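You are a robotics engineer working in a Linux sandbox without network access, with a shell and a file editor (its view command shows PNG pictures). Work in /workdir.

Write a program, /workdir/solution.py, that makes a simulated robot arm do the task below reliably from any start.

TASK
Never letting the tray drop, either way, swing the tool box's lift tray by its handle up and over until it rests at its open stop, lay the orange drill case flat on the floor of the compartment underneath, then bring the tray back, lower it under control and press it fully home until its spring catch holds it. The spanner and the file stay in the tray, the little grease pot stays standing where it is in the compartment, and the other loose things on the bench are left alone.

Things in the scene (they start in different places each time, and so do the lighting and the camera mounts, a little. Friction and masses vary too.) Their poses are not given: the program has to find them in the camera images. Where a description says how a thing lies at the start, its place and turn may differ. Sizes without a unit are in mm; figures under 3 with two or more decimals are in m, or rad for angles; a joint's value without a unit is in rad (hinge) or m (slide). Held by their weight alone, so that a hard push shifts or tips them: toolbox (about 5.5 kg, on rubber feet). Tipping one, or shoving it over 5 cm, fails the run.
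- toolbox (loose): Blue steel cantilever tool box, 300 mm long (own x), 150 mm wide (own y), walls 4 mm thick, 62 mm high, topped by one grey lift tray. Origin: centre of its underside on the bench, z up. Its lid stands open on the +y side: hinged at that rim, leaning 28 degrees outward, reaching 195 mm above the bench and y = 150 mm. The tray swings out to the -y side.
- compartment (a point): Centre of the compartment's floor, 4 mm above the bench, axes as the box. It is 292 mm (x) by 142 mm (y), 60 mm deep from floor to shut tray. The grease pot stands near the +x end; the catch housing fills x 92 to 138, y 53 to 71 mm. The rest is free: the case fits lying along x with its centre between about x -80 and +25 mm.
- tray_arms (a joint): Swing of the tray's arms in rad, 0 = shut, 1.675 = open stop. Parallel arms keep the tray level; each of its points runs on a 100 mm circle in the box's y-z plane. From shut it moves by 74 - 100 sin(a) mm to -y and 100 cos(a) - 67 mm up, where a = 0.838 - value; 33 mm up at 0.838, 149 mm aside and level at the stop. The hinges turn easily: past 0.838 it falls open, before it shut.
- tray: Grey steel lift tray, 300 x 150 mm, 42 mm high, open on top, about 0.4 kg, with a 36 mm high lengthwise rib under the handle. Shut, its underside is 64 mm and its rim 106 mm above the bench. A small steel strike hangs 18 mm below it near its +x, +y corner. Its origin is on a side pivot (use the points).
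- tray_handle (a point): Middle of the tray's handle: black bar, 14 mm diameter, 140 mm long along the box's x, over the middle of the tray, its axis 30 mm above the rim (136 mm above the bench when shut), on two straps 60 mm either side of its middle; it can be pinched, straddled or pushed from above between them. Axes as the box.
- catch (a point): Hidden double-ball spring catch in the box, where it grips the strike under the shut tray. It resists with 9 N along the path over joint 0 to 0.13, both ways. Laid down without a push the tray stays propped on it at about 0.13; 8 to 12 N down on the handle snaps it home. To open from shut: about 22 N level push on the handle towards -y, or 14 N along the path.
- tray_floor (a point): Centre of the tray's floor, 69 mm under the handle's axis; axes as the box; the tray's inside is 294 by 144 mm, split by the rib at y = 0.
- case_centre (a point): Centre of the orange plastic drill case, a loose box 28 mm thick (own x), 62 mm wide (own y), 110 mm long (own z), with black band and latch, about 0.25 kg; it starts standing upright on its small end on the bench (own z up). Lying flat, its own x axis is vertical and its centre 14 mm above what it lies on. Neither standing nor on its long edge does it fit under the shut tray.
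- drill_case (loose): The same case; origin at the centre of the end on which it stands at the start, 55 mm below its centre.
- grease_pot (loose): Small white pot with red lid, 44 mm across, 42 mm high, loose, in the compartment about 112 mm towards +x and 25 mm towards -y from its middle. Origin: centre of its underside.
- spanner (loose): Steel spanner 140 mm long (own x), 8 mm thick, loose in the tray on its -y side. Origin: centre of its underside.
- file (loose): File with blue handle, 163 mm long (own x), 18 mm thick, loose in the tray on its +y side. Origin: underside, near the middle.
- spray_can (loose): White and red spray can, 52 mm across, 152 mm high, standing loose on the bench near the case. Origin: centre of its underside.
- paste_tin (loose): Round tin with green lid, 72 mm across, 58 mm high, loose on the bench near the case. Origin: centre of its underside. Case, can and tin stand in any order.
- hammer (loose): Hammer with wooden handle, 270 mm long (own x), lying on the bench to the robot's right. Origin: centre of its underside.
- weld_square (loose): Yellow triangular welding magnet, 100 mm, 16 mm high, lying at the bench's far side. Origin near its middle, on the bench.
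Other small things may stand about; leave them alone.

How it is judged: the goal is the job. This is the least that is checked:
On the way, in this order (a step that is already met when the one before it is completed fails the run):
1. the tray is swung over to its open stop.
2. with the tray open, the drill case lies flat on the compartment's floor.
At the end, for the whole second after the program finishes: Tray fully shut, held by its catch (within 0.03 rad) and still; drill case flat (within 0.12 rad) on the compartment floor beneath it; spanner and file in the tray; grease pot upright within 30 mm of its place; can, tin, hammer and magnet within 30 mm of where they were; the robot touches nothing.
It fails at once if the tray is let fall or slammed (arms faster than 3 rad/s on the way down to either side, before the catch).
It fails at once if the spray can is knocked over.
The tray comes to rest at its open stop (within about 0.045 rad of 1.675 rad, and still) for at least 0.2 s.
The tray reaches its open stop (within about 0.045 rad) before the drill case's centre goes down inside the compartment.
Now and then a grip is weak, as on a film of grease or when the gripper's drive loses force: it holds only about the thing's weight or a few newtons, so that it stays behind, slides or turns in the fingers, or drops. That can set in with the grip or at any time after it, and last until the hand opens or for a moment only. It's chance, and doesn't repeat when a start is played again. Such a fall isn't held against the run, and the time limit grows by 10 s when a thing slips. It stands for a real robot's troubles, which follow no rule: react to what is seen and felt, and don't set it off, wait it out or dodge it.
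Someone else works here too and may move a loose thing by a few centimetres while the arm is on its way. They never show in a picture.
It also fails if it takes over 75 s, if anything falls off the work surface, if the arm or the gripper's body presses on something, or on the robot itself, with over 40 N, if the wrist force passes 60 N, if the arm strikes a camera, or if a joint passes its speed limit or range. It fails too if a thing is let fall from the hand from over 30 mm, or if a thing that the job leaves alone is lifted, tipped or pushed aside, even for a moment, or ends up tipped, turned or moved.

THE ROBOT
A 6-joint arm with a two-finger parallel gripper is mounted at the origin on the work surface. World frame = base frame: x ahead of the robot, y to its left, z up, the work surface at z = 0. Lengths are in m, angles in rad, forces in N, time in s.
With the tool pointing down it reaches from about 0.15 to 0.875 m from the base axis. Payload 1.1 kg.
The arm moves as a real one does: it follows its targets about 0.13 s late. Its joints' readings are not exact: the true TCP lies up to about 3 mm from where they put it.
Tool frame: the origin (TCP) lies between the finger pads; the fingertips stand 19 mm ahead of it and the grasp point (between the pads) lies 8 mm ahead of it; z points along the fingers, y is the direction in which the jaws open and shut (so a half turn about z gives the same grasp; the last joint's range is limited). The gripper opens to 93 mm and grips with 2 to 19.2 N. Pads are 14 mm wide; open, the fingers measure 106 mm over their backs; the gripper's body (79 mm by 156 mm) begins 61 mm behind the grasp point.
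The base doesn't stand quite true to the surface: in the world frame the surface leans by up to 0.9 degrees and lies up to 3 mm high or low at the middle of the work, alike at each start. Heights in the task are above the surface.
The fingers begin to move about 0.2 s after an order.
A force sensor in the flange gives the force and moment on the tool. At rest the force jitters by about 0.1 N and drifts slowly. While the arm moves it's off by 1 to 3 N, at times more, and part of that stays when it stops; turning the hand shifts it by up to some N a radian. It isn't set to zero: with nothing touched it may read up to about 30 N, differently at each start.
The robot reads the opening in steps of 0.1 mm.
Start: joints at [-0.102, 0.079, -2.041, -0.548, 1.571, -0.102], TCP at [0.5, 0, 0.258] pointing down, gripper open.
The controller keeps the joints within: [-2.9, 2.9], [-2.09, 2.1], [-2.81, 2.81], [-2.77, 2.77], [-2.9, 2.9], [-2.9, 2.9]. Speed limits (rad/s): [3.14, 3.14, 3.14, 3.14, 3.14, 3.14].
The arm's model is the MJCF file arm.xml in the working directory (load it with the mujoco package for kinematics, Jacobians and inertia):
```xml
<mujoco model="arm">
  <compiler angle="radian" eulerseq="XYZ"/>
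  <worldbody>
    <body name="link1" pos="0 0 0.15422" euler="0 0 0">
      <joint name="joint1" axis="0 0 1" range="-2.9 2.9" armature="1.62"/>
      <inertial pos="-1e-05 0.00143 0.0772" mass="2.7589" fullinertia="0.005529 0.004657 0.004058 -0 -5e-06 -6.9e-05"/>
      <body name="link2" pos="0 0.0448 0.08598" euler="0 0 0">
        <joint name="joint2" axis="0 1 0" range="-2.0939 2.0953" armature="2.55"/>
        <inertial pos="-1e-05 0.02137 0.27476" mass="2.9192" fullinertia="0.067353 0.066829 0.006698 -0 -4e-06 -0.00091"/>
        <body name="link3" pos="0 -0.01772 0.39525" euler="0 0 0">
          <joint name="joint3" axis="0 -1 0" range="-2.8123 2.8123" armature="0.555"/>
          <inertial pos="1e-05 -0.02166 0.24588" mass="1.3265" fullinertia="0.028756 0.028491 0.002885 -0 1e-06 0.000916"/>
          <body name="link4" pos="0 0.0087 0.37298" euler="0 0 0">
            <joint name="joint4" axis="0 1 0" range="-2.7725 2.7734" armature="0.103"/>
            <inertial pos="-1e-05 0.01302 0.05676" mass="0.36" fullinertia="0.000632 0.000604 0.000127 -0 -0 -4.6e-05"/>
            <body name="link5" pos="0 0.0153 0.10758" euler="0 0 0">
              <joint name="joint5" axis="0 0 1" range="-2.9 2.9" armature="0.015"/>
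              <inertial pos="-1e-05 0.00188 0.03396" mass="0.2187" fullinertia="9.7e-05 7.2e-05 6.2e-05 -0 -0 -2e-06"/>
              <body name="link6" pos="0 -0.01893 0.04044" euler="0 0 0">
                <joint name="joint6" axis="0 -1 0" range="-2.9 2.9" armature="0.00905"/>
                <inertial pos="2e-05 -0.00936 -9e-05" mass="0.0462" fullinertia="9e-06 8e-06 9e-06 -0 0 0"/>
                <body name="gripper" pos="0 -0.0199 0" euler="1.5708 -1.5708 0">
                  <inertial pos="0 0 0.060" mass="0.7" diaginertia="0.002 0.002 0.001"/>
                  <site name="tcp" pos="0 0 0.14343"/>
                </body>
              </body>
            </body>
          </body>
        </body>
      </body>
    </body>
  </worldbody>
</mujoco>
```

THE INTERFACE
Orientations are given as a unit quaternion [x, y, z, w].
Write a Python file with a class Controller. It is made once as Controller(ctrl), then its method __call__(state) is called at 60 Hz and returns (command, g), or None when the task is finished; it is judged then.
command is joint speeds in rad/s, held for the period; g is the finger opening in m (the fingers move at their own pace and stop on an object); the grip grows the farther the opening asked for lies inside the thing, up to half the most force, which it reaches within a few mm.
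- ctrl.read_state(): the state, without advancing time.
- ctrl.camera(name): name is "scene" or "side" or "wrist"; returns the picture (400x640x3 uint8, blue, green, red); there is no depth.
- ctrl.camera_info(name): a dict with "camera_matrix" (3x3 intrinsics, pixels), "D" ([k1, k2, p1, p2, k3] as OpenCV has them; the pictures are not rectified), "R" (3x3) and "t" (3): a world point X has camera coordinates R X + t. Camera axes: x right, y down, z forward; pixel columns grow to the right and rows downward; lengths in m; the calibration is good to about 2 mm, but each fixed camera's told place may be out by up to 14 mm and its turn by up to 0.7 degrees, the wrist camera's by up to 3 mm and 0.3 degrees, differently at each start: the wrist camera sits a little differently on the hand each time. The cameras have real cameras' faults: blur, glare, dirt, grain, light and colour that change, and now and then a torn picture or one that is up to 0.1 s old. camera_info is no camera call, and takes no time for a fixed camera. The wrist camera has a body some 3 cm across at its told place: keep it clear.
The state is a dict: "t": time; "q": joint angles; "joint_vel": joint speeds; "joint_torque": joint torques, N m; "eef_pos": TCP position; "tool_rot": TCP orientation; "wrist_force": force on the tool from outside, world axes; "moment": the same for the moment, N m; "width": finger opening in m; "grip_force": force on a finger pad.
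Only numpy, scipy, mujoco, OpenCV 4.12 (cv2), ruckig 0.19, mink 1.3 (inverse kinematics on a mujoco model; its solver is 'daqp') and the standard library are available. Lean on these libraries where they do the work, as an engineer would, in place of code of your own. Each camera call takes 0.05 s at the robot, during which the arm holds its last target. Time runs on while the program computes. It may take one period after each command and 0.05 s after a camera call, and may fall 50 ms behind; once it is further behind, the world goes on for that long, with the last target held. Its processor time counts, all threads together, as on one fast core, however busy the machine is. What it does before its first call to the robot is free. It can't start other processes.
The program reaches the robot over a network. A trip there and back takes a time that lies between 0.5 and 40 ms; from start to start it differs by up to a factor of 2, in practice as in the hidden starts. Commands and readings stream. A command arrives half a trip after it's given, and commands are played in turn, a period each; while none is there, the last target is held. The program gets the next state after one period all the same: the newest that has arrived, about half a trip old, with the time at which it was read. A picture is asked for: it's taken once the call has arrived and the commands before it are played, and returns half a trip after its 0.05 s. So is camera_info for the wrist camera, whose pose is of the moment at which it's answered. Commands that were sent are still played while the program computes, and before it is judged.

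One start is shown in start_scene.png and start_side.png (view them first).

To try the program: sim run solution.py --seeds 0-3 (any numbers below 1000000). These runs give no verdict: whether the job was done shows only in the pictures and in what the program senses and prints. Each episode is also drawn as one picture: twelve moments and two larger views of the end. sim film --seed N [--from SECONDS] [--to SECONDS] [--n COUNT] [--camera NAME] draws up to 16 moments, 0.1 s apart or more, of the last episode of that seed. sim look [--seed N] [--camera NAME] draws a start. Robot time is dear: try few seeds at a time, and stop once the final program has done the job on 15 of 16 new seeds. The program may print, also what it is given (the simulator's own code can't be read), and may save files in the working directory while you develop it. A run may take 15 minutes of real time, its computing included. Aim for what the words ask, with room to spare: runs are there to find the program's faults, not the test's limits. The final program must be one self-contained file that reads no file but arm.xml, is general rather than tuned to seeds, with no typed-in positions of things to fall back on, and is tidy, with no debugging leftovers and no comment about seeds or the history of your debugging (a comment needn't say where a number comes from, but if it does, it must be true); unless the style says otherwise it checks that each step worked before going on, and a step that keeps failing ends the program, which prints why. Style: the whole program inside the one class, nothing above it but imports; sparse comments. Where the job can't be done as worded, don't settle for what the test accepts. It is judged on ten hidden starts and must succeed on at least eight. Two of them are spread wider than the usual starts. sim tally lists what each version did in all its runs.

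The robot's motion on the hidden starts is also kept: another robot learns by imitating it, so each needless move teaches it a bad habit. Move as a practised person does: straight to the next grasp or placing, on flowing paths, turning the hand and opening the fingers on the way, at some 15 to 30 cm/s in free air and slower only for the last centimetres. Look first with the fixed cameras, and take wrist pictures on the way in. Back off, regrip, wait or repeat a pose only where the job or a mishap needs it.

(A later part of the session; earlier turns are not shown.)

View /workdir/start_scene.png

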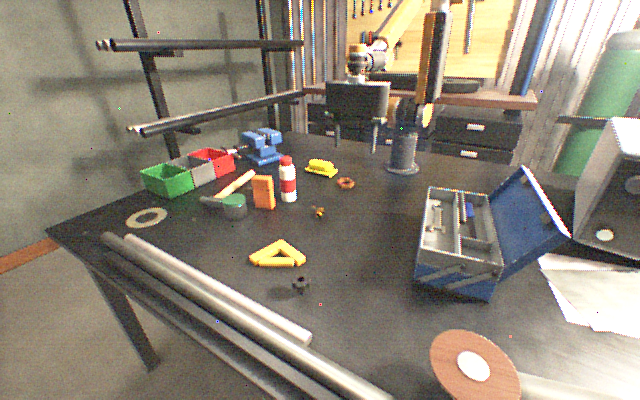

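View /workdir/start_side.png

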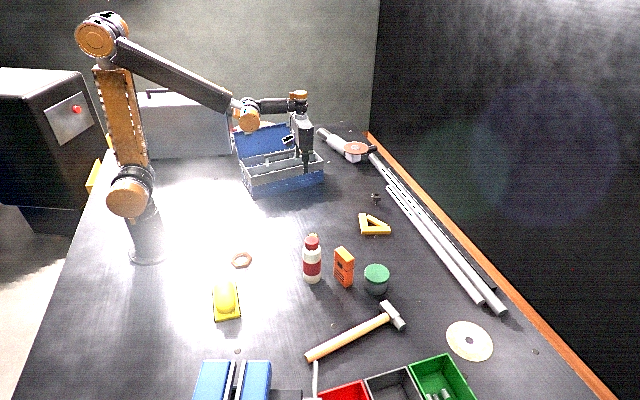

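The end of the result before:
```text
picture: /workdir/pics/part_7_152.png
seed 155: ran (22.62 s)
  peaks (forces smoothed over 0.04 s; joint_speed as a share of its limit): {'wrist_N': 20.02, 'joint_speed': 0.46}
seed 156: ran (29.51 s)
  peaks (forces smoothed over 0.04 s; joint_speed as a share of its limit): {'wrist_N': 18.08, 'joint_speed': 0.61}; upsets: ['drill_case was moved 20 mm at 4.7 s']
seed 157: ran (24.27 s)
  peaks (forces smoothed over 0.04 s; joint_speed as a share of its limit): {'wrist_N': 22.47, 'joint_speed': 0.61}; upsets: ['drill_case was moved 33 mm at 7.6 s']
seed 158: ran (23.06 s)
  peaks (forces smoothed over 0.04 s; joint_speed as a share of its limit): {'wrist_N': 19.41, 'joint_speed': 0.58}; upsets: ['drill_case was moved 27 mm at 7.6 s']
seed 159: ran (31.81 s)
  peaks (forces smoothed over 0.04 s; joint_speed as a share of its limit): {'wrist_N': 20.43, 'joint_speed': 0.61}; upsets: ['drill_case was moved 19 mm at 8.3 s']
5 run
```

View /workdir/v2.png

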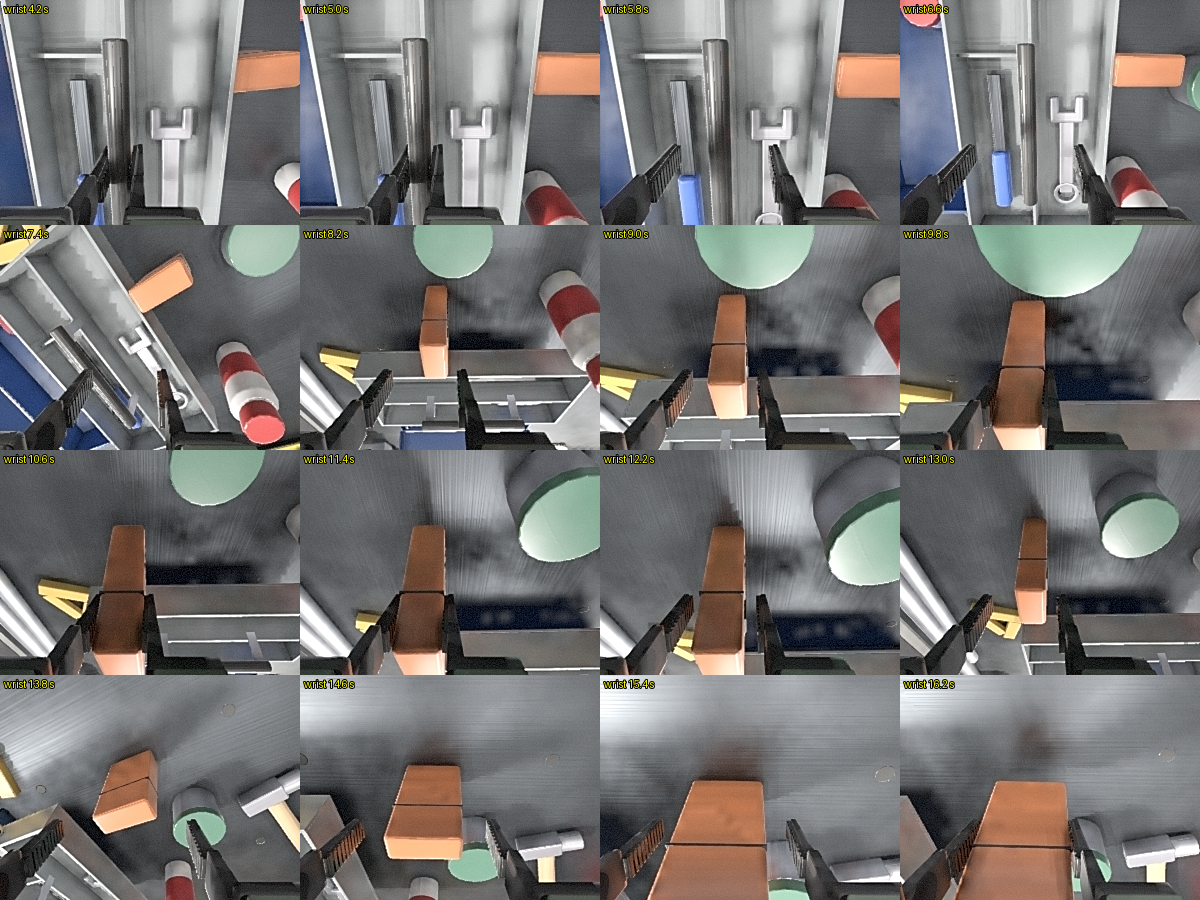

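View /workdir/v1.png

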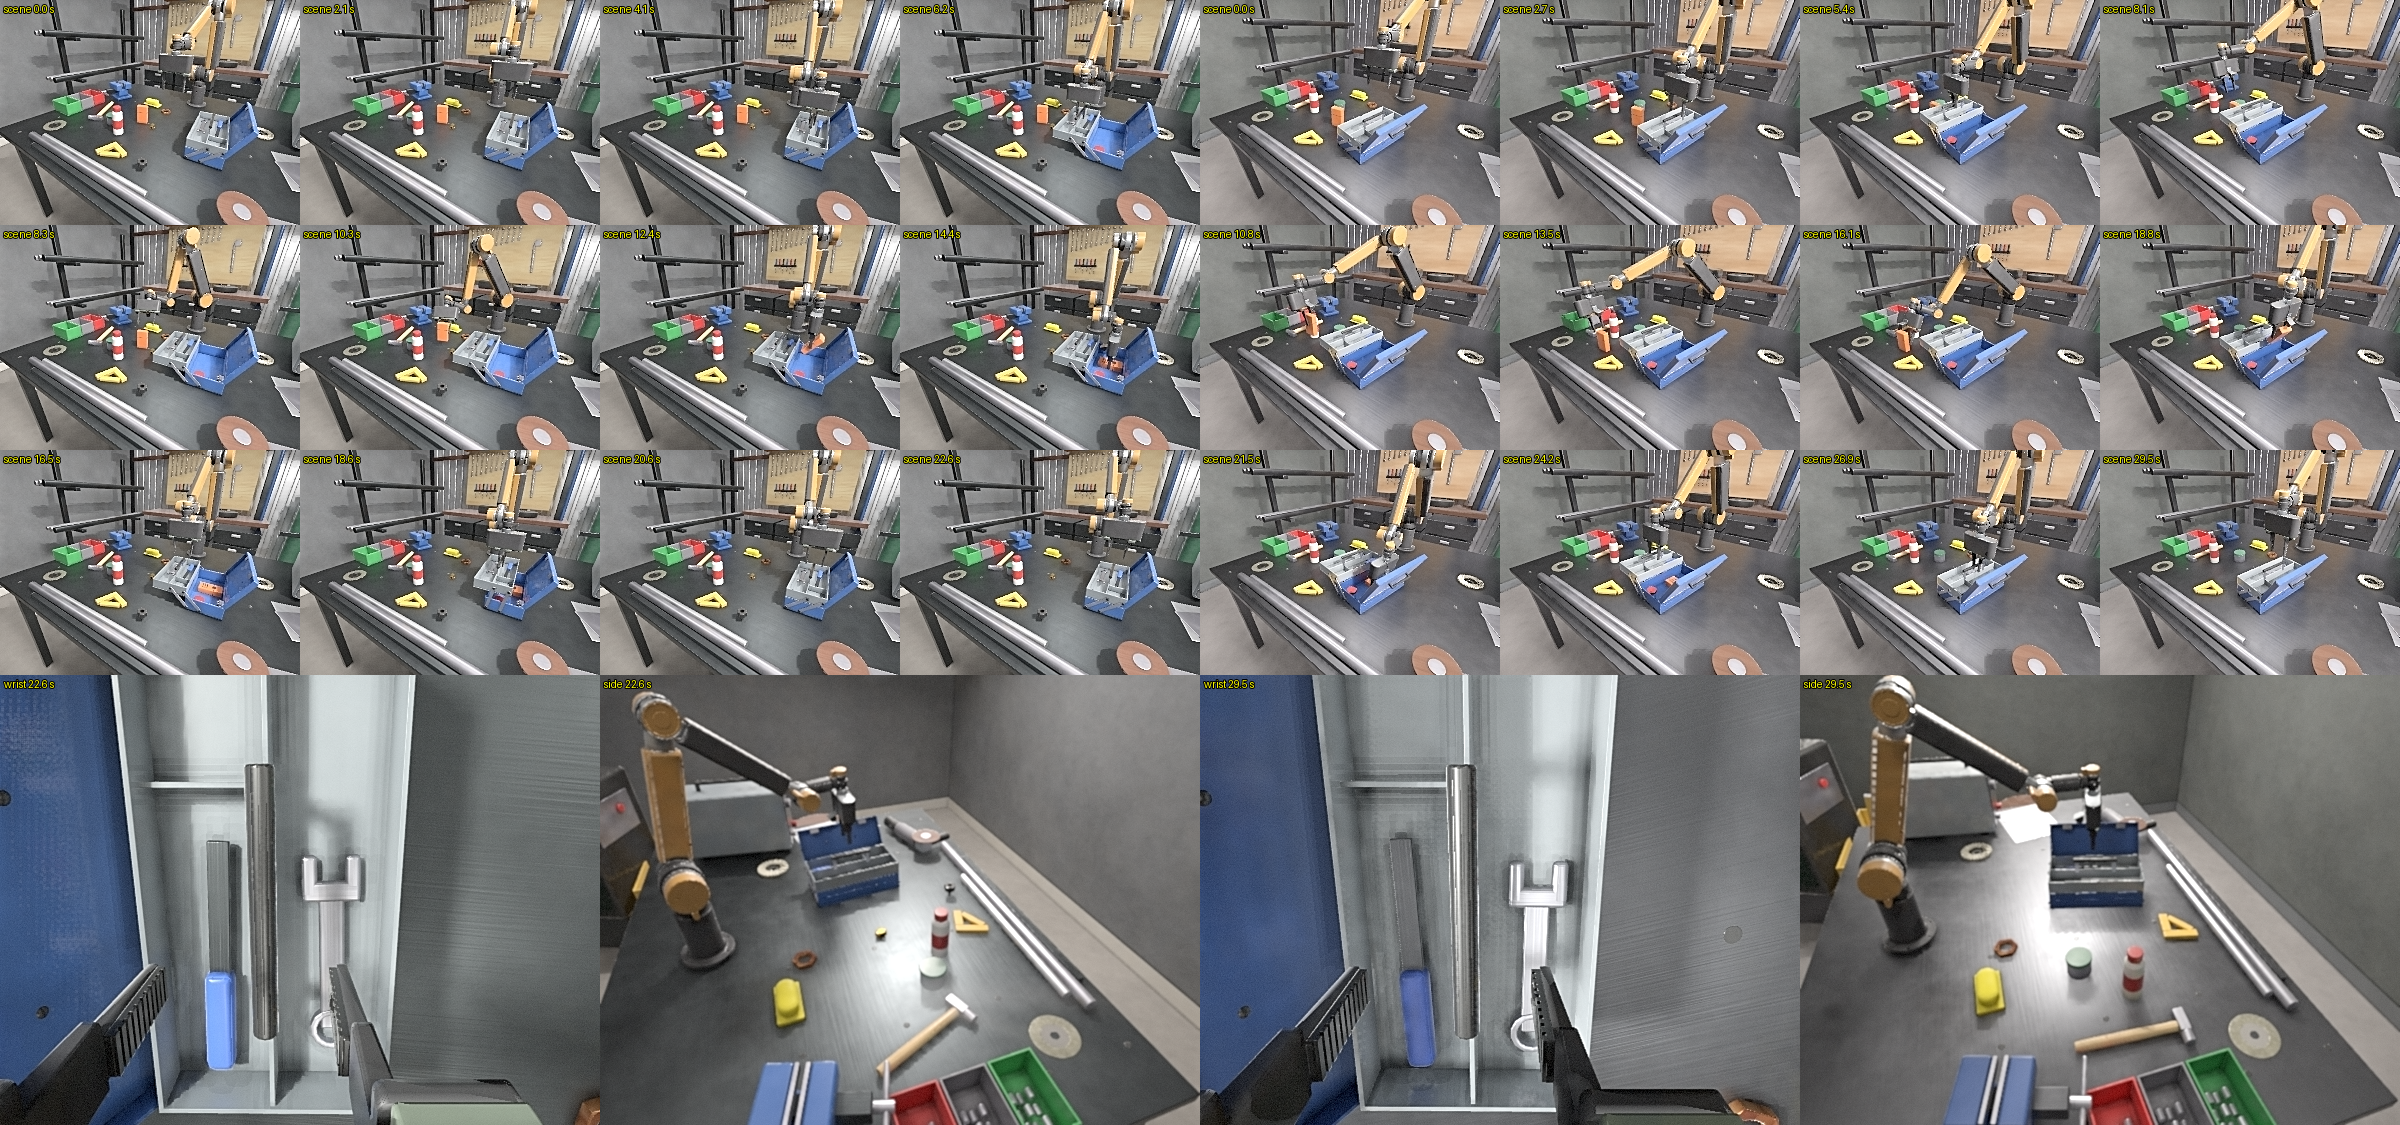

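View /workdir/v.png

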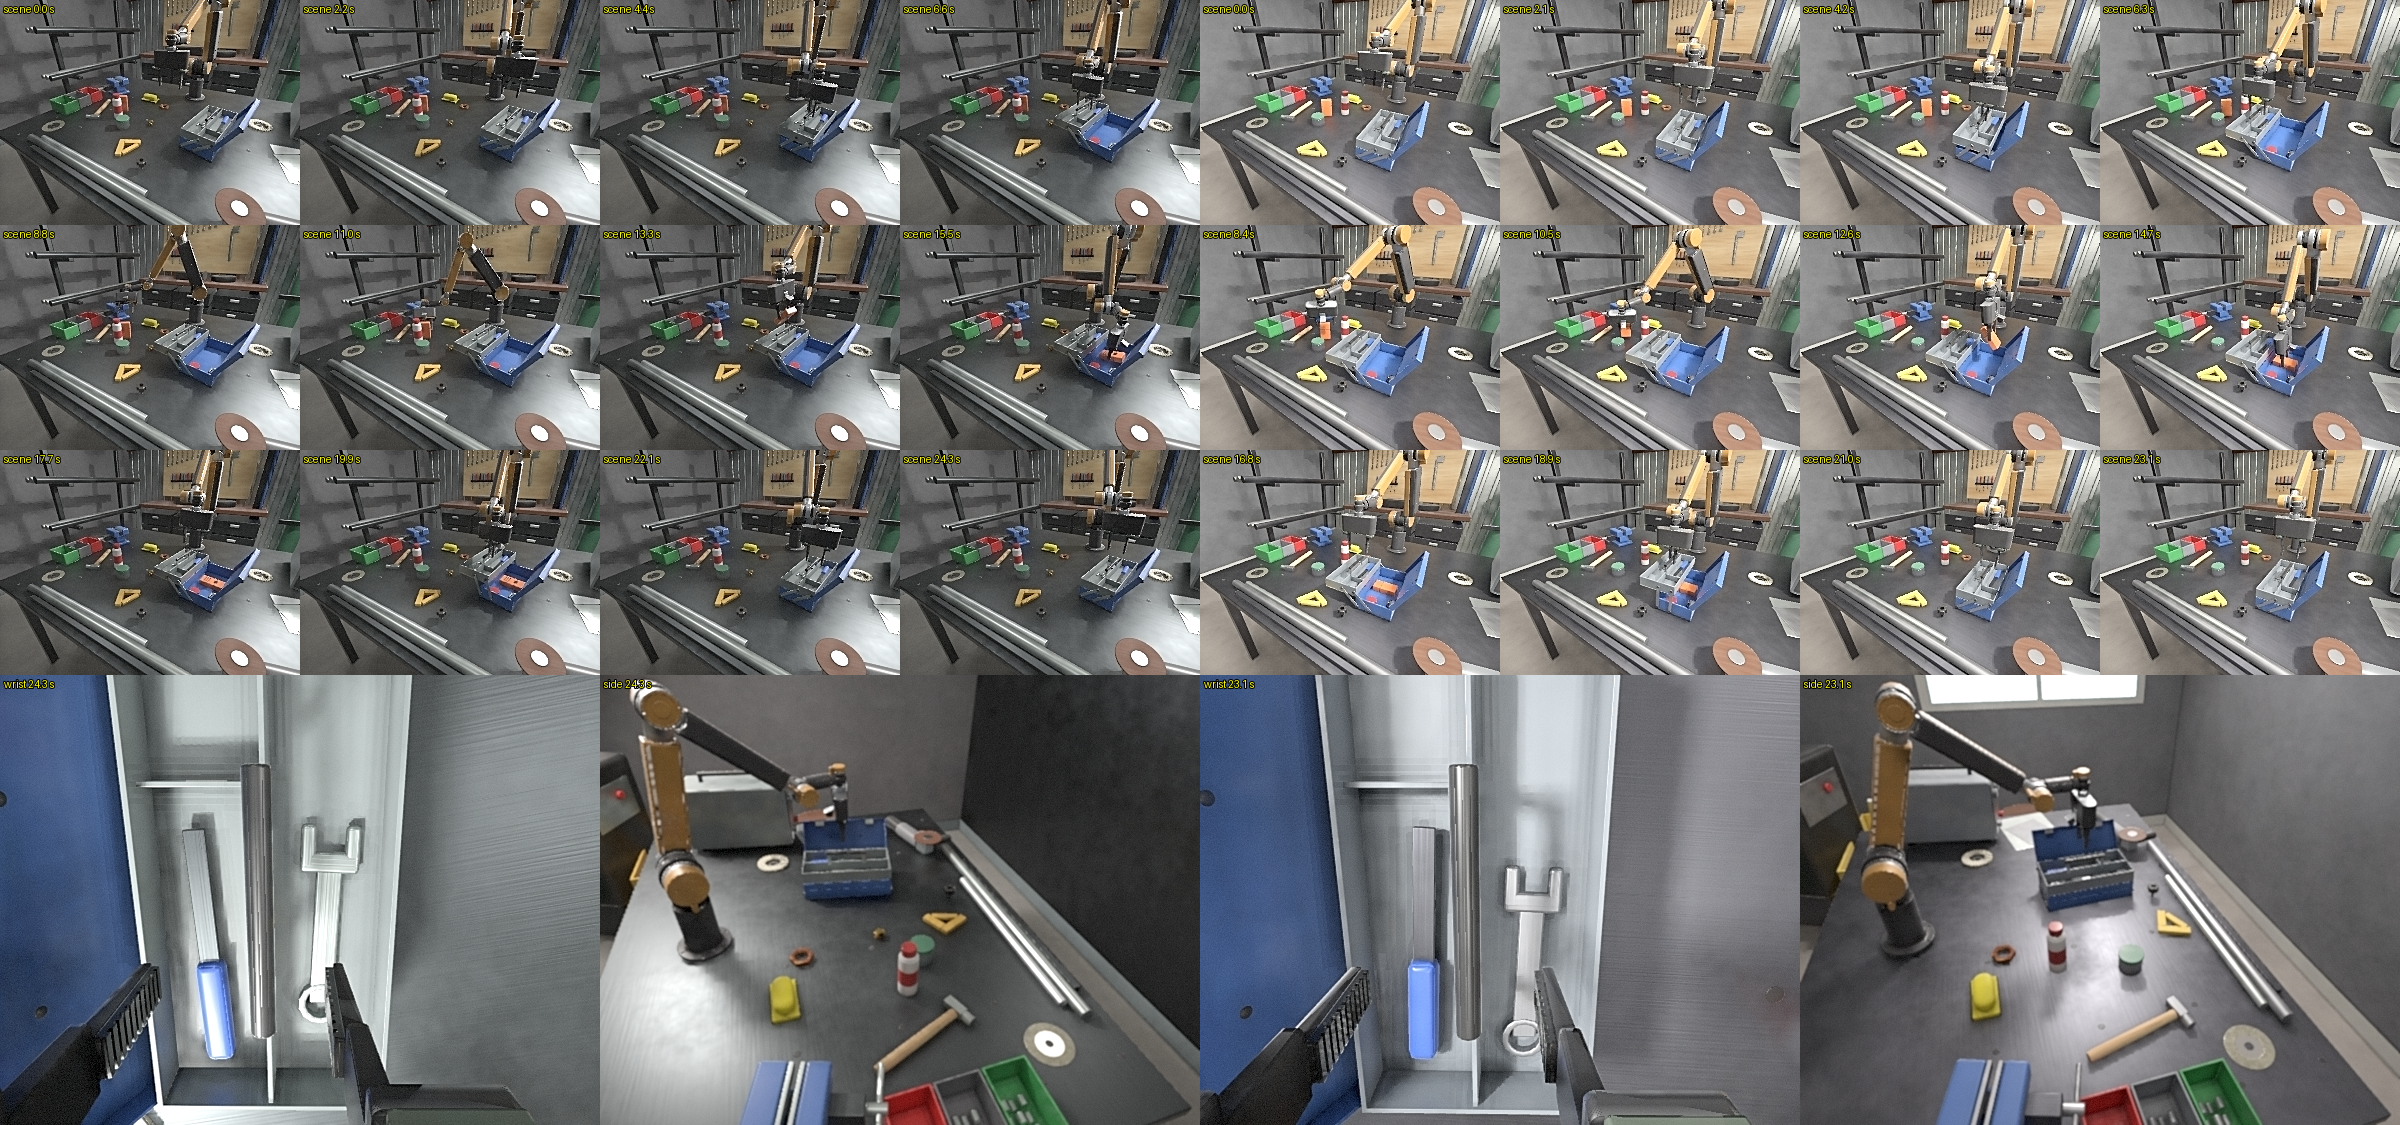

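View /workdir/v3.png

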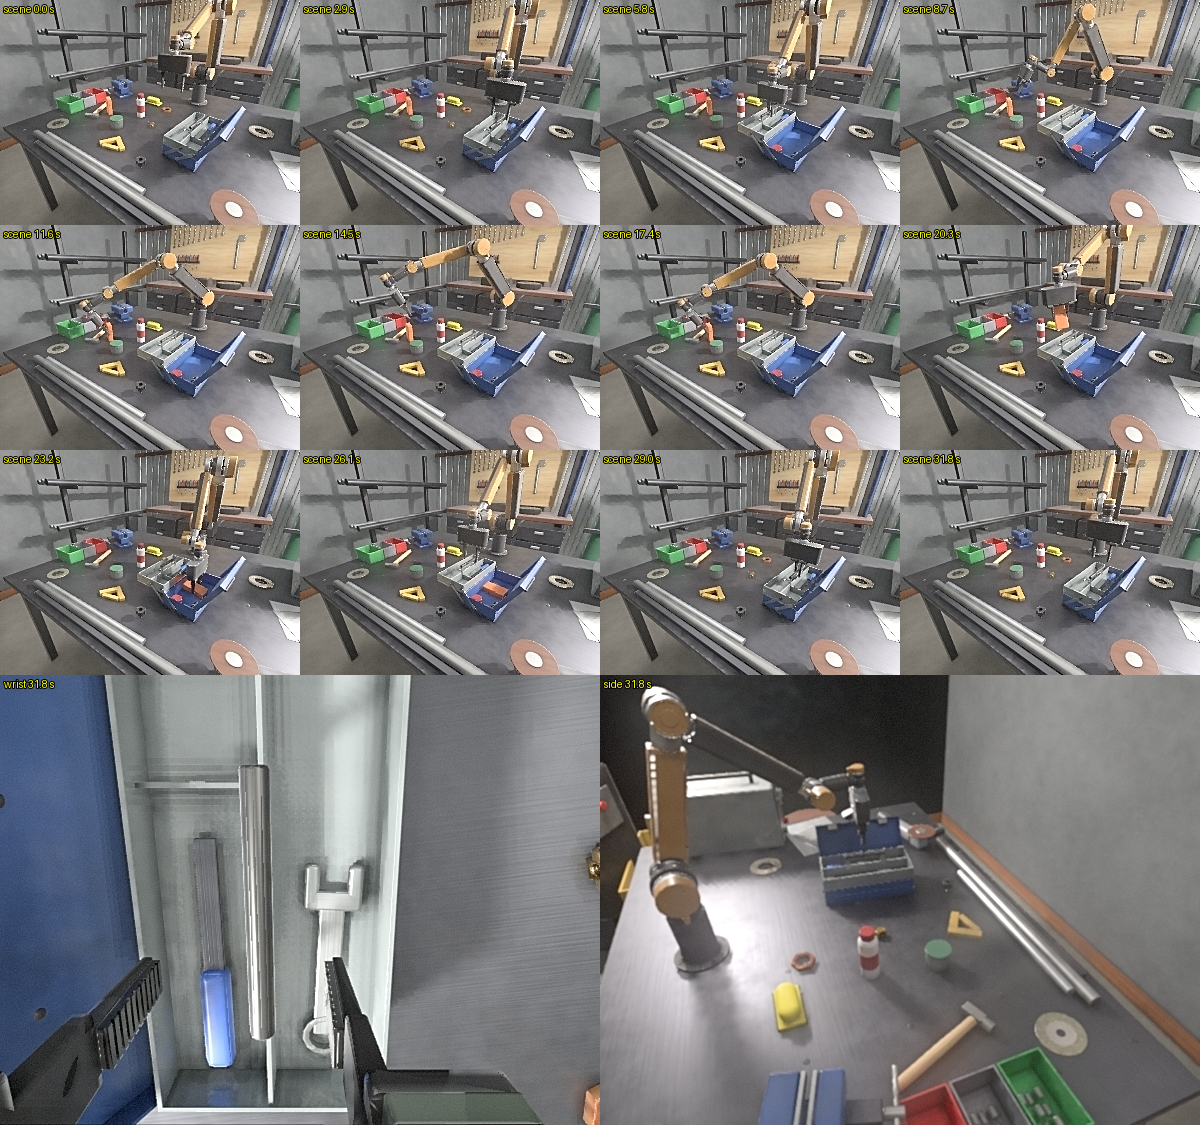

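```bash
cd /workdir && sim film --seed 159 --from 8.2 --to 14.2 --n 16 --camera wrist; cp $(ls -t pics/part* | head -1) v2.png; sim film --seed 156 --from 4.2 --to 16.2 --n 16 --camera wrist; cp $(ls -t pics/part* | head -1) v1.png; sim tally | tail -22; md5sum solution.py; wc -l solution.py; grep -n "print\|open(\|seed" solution.py; grep -n "#" solution.py
```

View /workdir/v2.png

View /workdir/v1.png

```text
picture: /workdir/pics/part_8_159.png
picture: /workdir/pics/part_9_156.png
versions 1-17: 61 runs
version 18, solution.py: 4 runs, on seeds 112-115; peak wrist force 30 N, highest fall 0 mm, largest shift of a thing to be left alone 1 mm
version 19, dbg.py: 1 runs, on seeds 114; peak wrist force 27 N, highest fall 0 mm, largest shift of a thing to be left alone 0 mm
version 20, dbg.py: 3 runs, on seeds 105,114,123; peak wrist force 19 N, highest fall 0 mm, largest shift of a thing to be left alone 0 mm
version 21, solution.py: 8 runs, on seeds 116-123; peak wrist force 22 N, highest fall 0 mm, largest shift of a thing to be left alone 0 mm
version 22, solution.py: 4 runs, on seeds 124-127; peak wrist force 23 N, highest fall 0 mm, largest shift of a thing to be left alone 0 mm
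version 23, dbg.py: 1 runs, on seeds 126; peak wrist force 20 N, highest fall 0 mm, largest shift of a thing to be left alone 0 mm
version 24, dbg.py: 1 runs, on seeds 126; peak wrist force 20 N, highest fall 0 mm, largest shift of a thing to be left alone 0 mm
version 25, dbg.py: 2 runs, on seeds 126,129; peak wrist force 21 N, highest fall 0 mm, largest shift of a thing to be left alone 0 mm
version 26, solution.py: 4 runs, on seeds 128-131; peak wrist force 22 N, highest fall 0 mm, largest shift of a thing to be left alone 0 mm
version 27, dbg.py: 2 runs, on seeds 129,140; peak wrist force 20 N, highest fall 0 mm, largest shift of a thing to be left alone 0 mm
version 28, solution.py: 12 runs, on seeds 132-143; peak wrist force 22 N, highest fall 0 mm, largest shift of a thing to be left alone 0 mm
version 29, solution.py as it stands: 17 runs, on seeds 140,144-159; peak wrist force 22 N, highest fall 0 mm, largest shift of a thing to be left alone 1 mm
7ee67177ba0dc87459fb320238fb40c0  solution.py
1149 solution.py
58:            print('Stopped:', reason)
437:        """Joints for a tool pose, or None. Without a seed: elbow up, last joint within its range."""
491:    def trace(self, q, poses, speeds, seeds=None):
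494:            new = self.inverse(T, q if seeds is None else seeds[i], False)
532:            seeds = q + (goal - q) * (turned + turned * turned * (3 - 2 * turned)) / 2
533:            poses = [self.pose(point, self.forward(seed)[:3, :3]) for point, seed in zip(points, seeds)]
534:            path = self.trace(q, poses, np.minimum(.28, end_speed + 1.5 * left), seeds)
16:    CASE = np.array([.014, .031, .055])  # half sizes
19:    LIMITS = np.array([[-2.8, -2., -2.74, -2.69, .3, -2.82], [2.8, 2., -.35, 2.69, 2.8, 2.82]])  # elbow up
22:    # Hue, half width of the hue band (degrees) and least chroma.
62:    # ---- geometry
98:            # Group 1 hides nothing from the cameras.
152:    # ---- vision: shapes are samples on faces and edges, scored against colour and edge maps
189:        # The few crosswise edges alone tell where the box is along its length, so they count double.
250:                # Bright light turns it yellow, deep shade red, and glare from close by pales it.
329:        # An inner edge beside a face seen edge-on would count the outline twice.
423:    # ---- kinematics and motion: paths are lists of (joints, seconds), played through a smoothing filter
486:                # The query now and then gives exactly zero for hulls that are well apart.
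636:    # ---- the job
674:    # ---- the tray
789:            # The arm's lag cuts the curve short, the more so the faster it goes.
820:        # Past the top the tray settles on its open stop by itself; the catch has to be felt to bottom out.
827:    # ---- the case
832:            # With the box as a landmark, a fixed camera is brought into line: half by a shift, half by a turn.
954:        # Held across its thickness with the hand too steep to stand it up, it can still be stood on its long edge.
1067:        # A low end that points at the tray is kept further from it on the way in.
```

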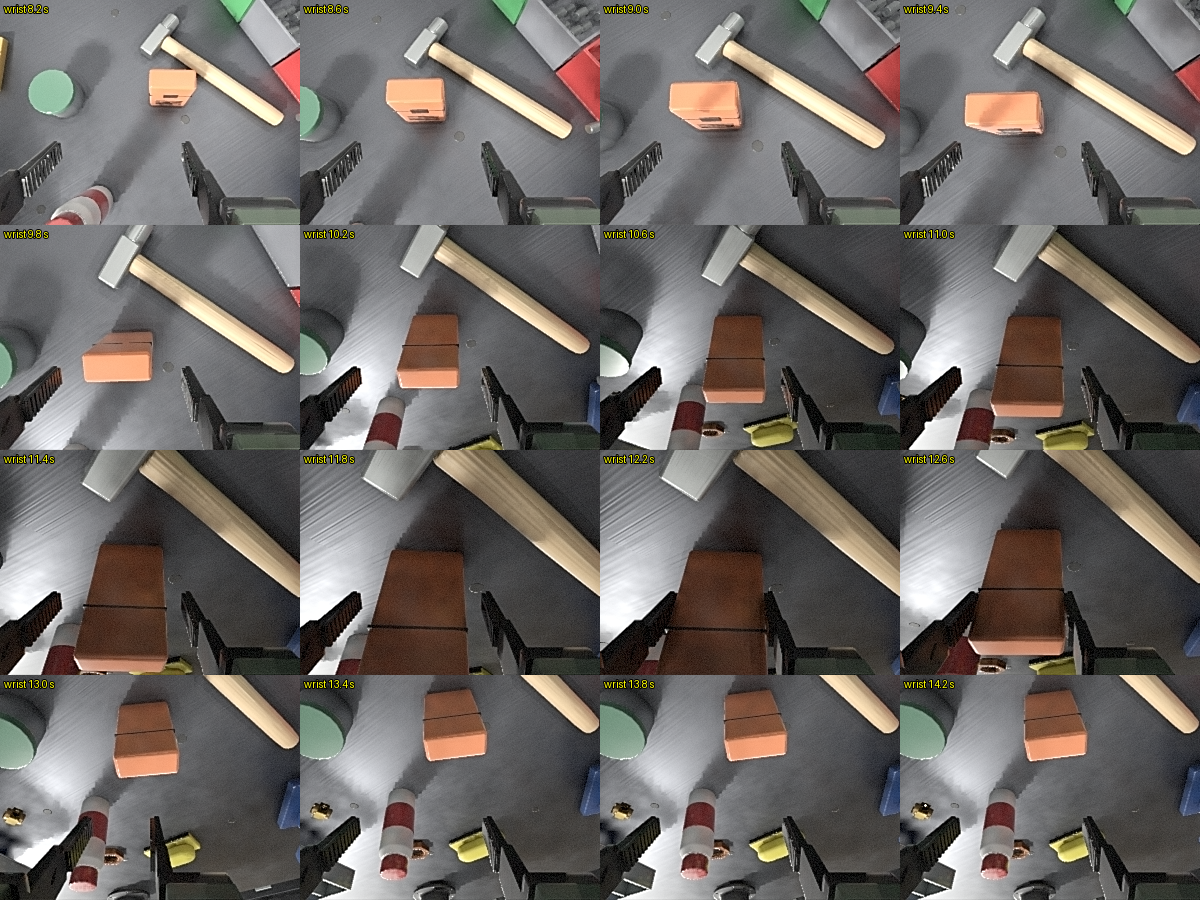

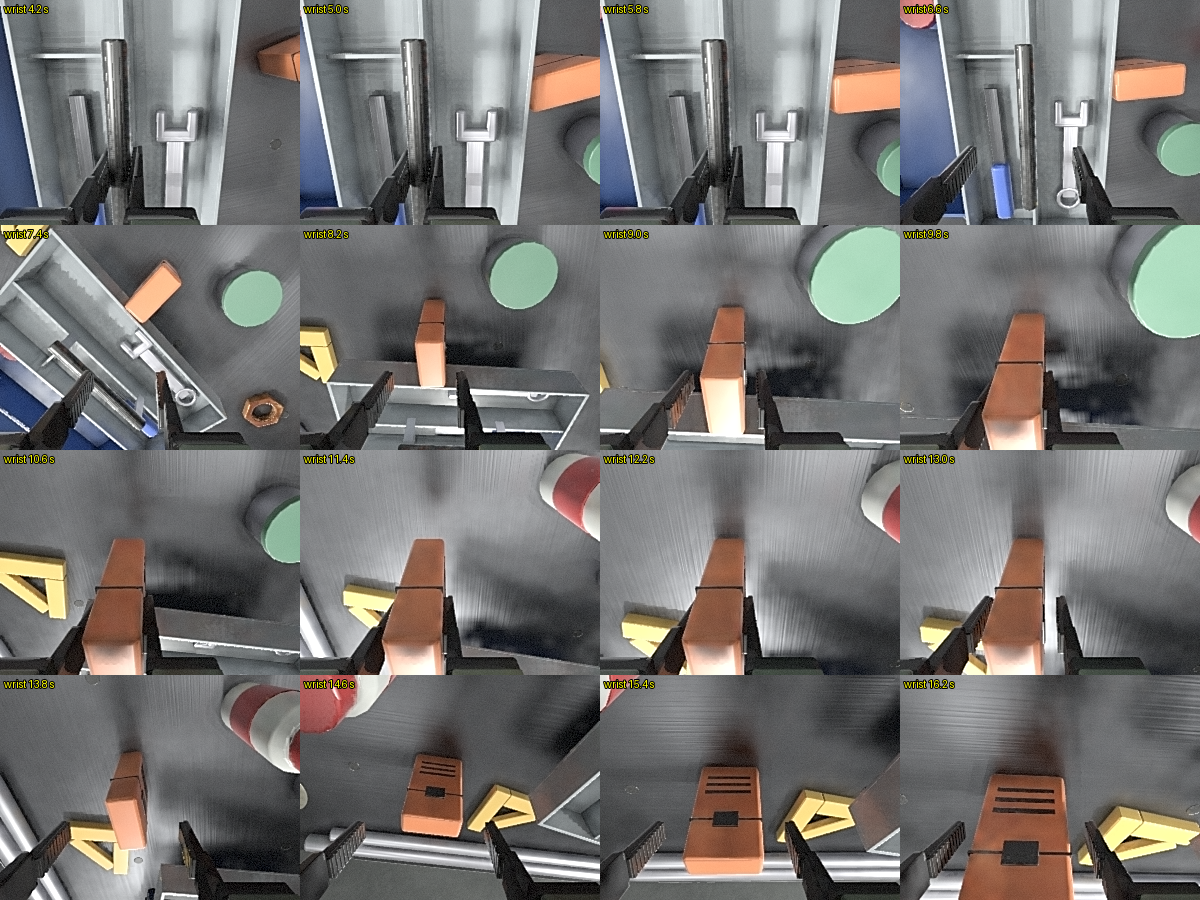

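```bash
cd /workdir && ls pics | grep -E "_(17|18|19|20)\.png"; python - <<'E'
import glob,cv2,numpy as np
ims=[]
for s in (17,18,19,20):
    p=sorted(glob.glob(f'pics/film_*_{s}.png'),key=lambda p:int(p.split('_')[1]))[0]; ims.append(cv2.imread(p)[:675])
cv2.imwrite('v.png',np.vstack([np.hstack(ims[:2]),np.hstack(ims[2:])]))
E
```

View /workdir/v.png

```text
film_41_17.png
film_41_18.png
film_41_19.png
film_41_20.png
film_45_19.png
```

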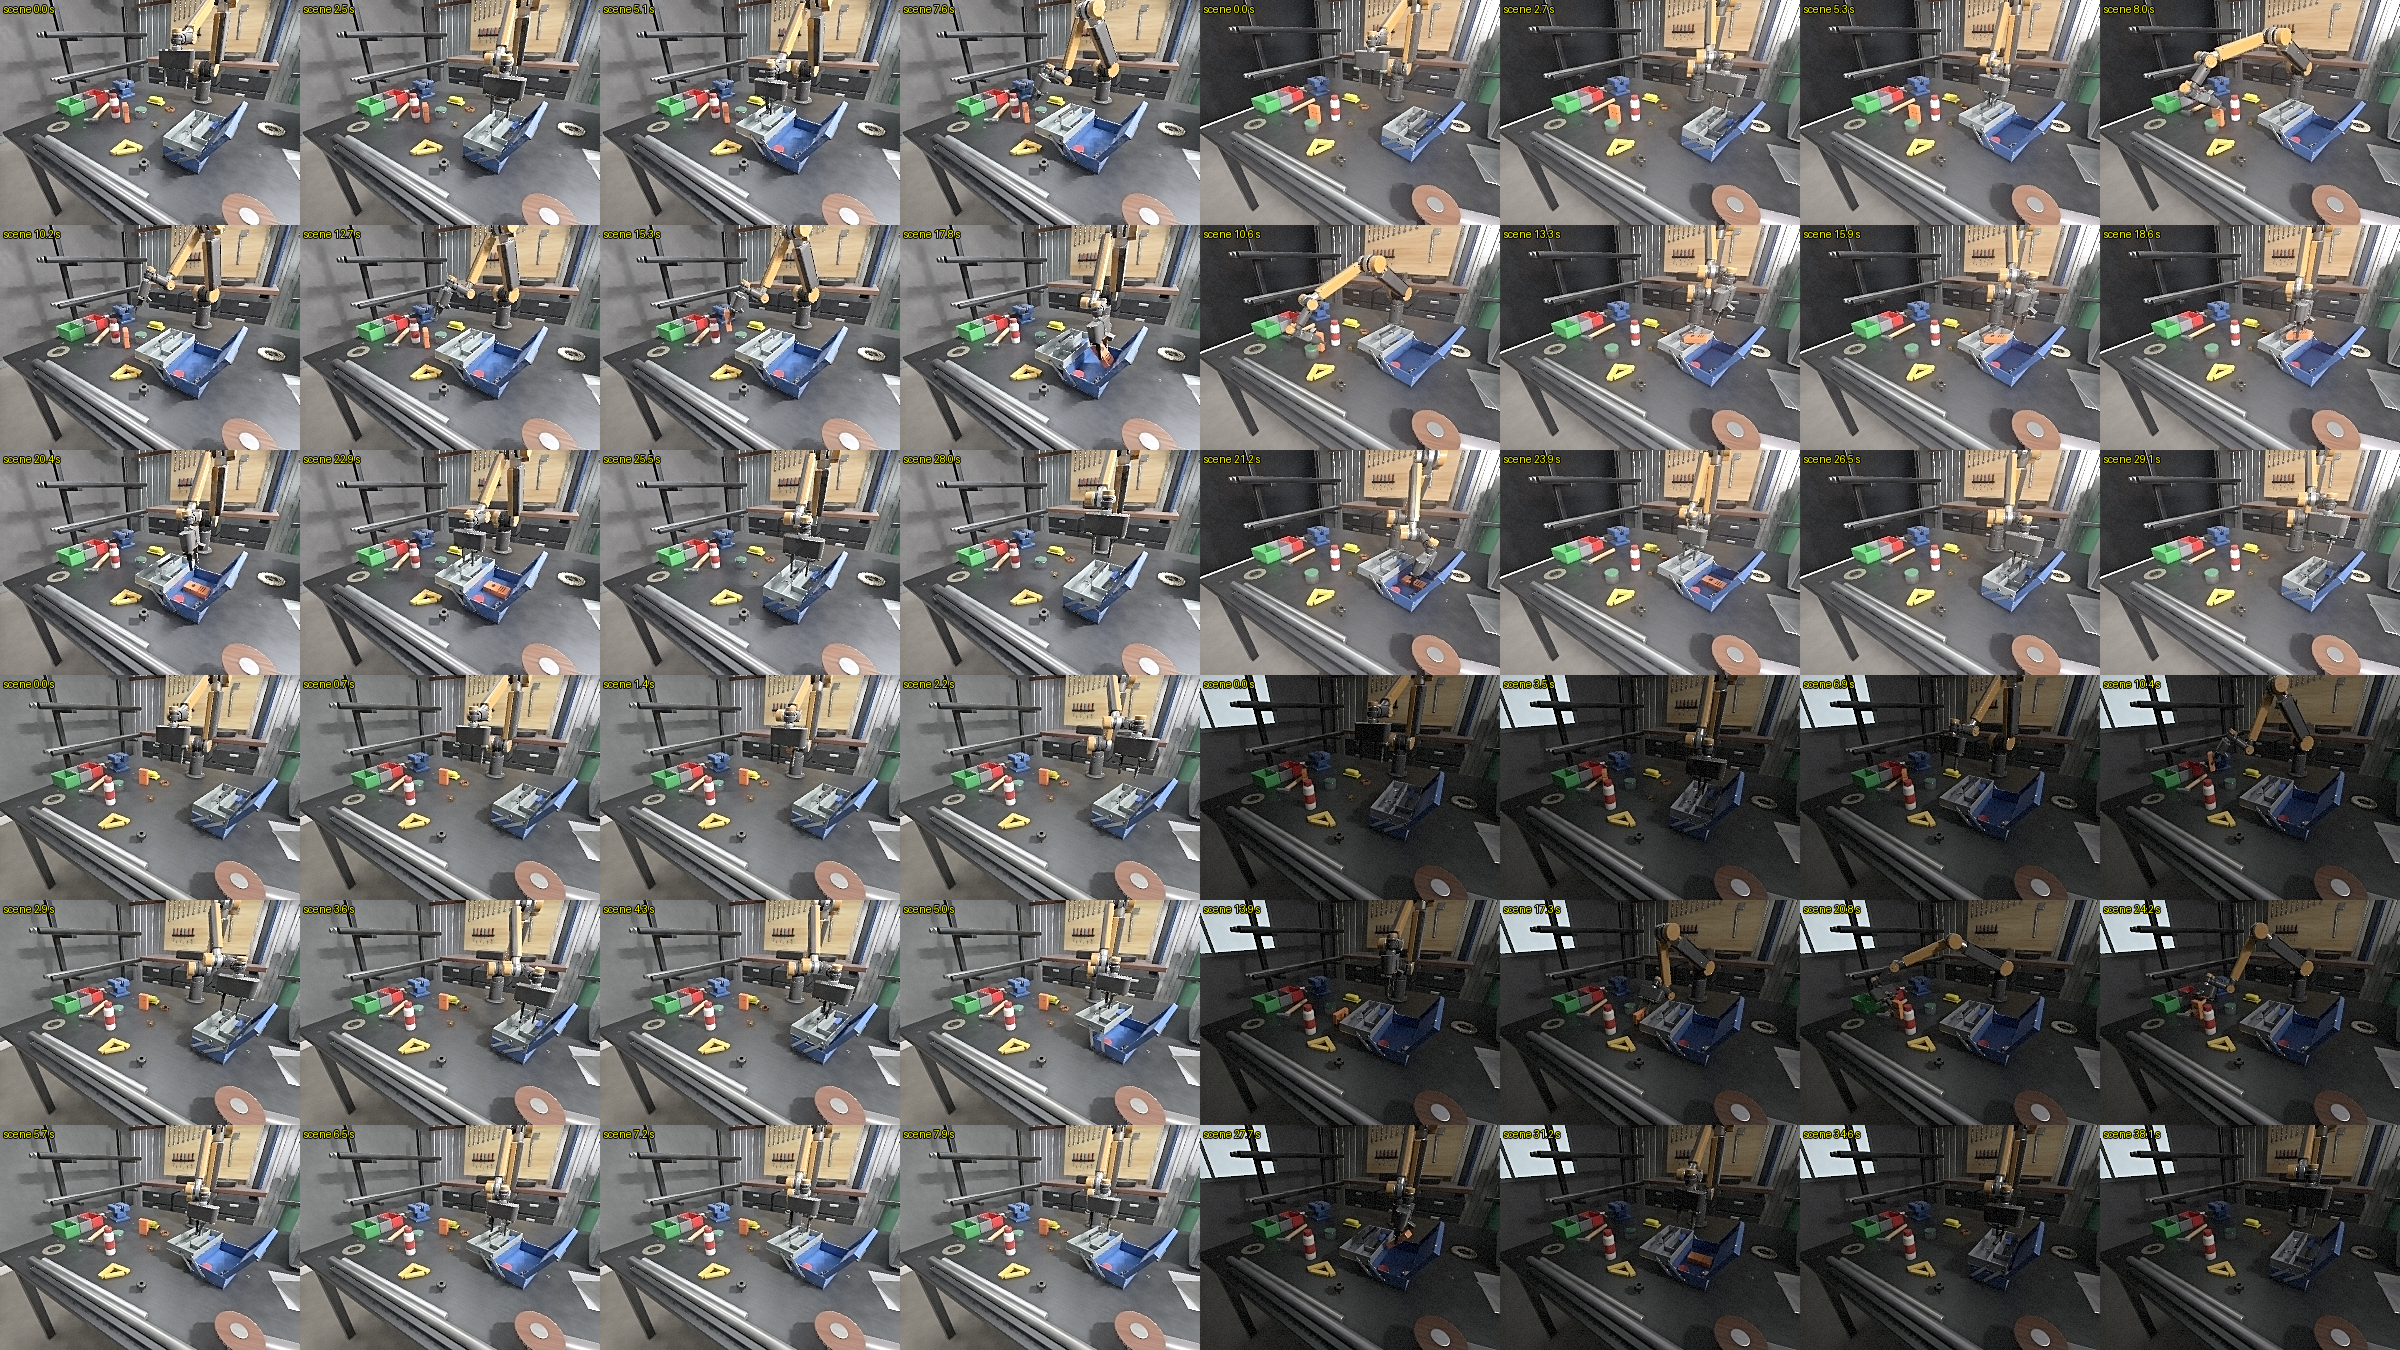

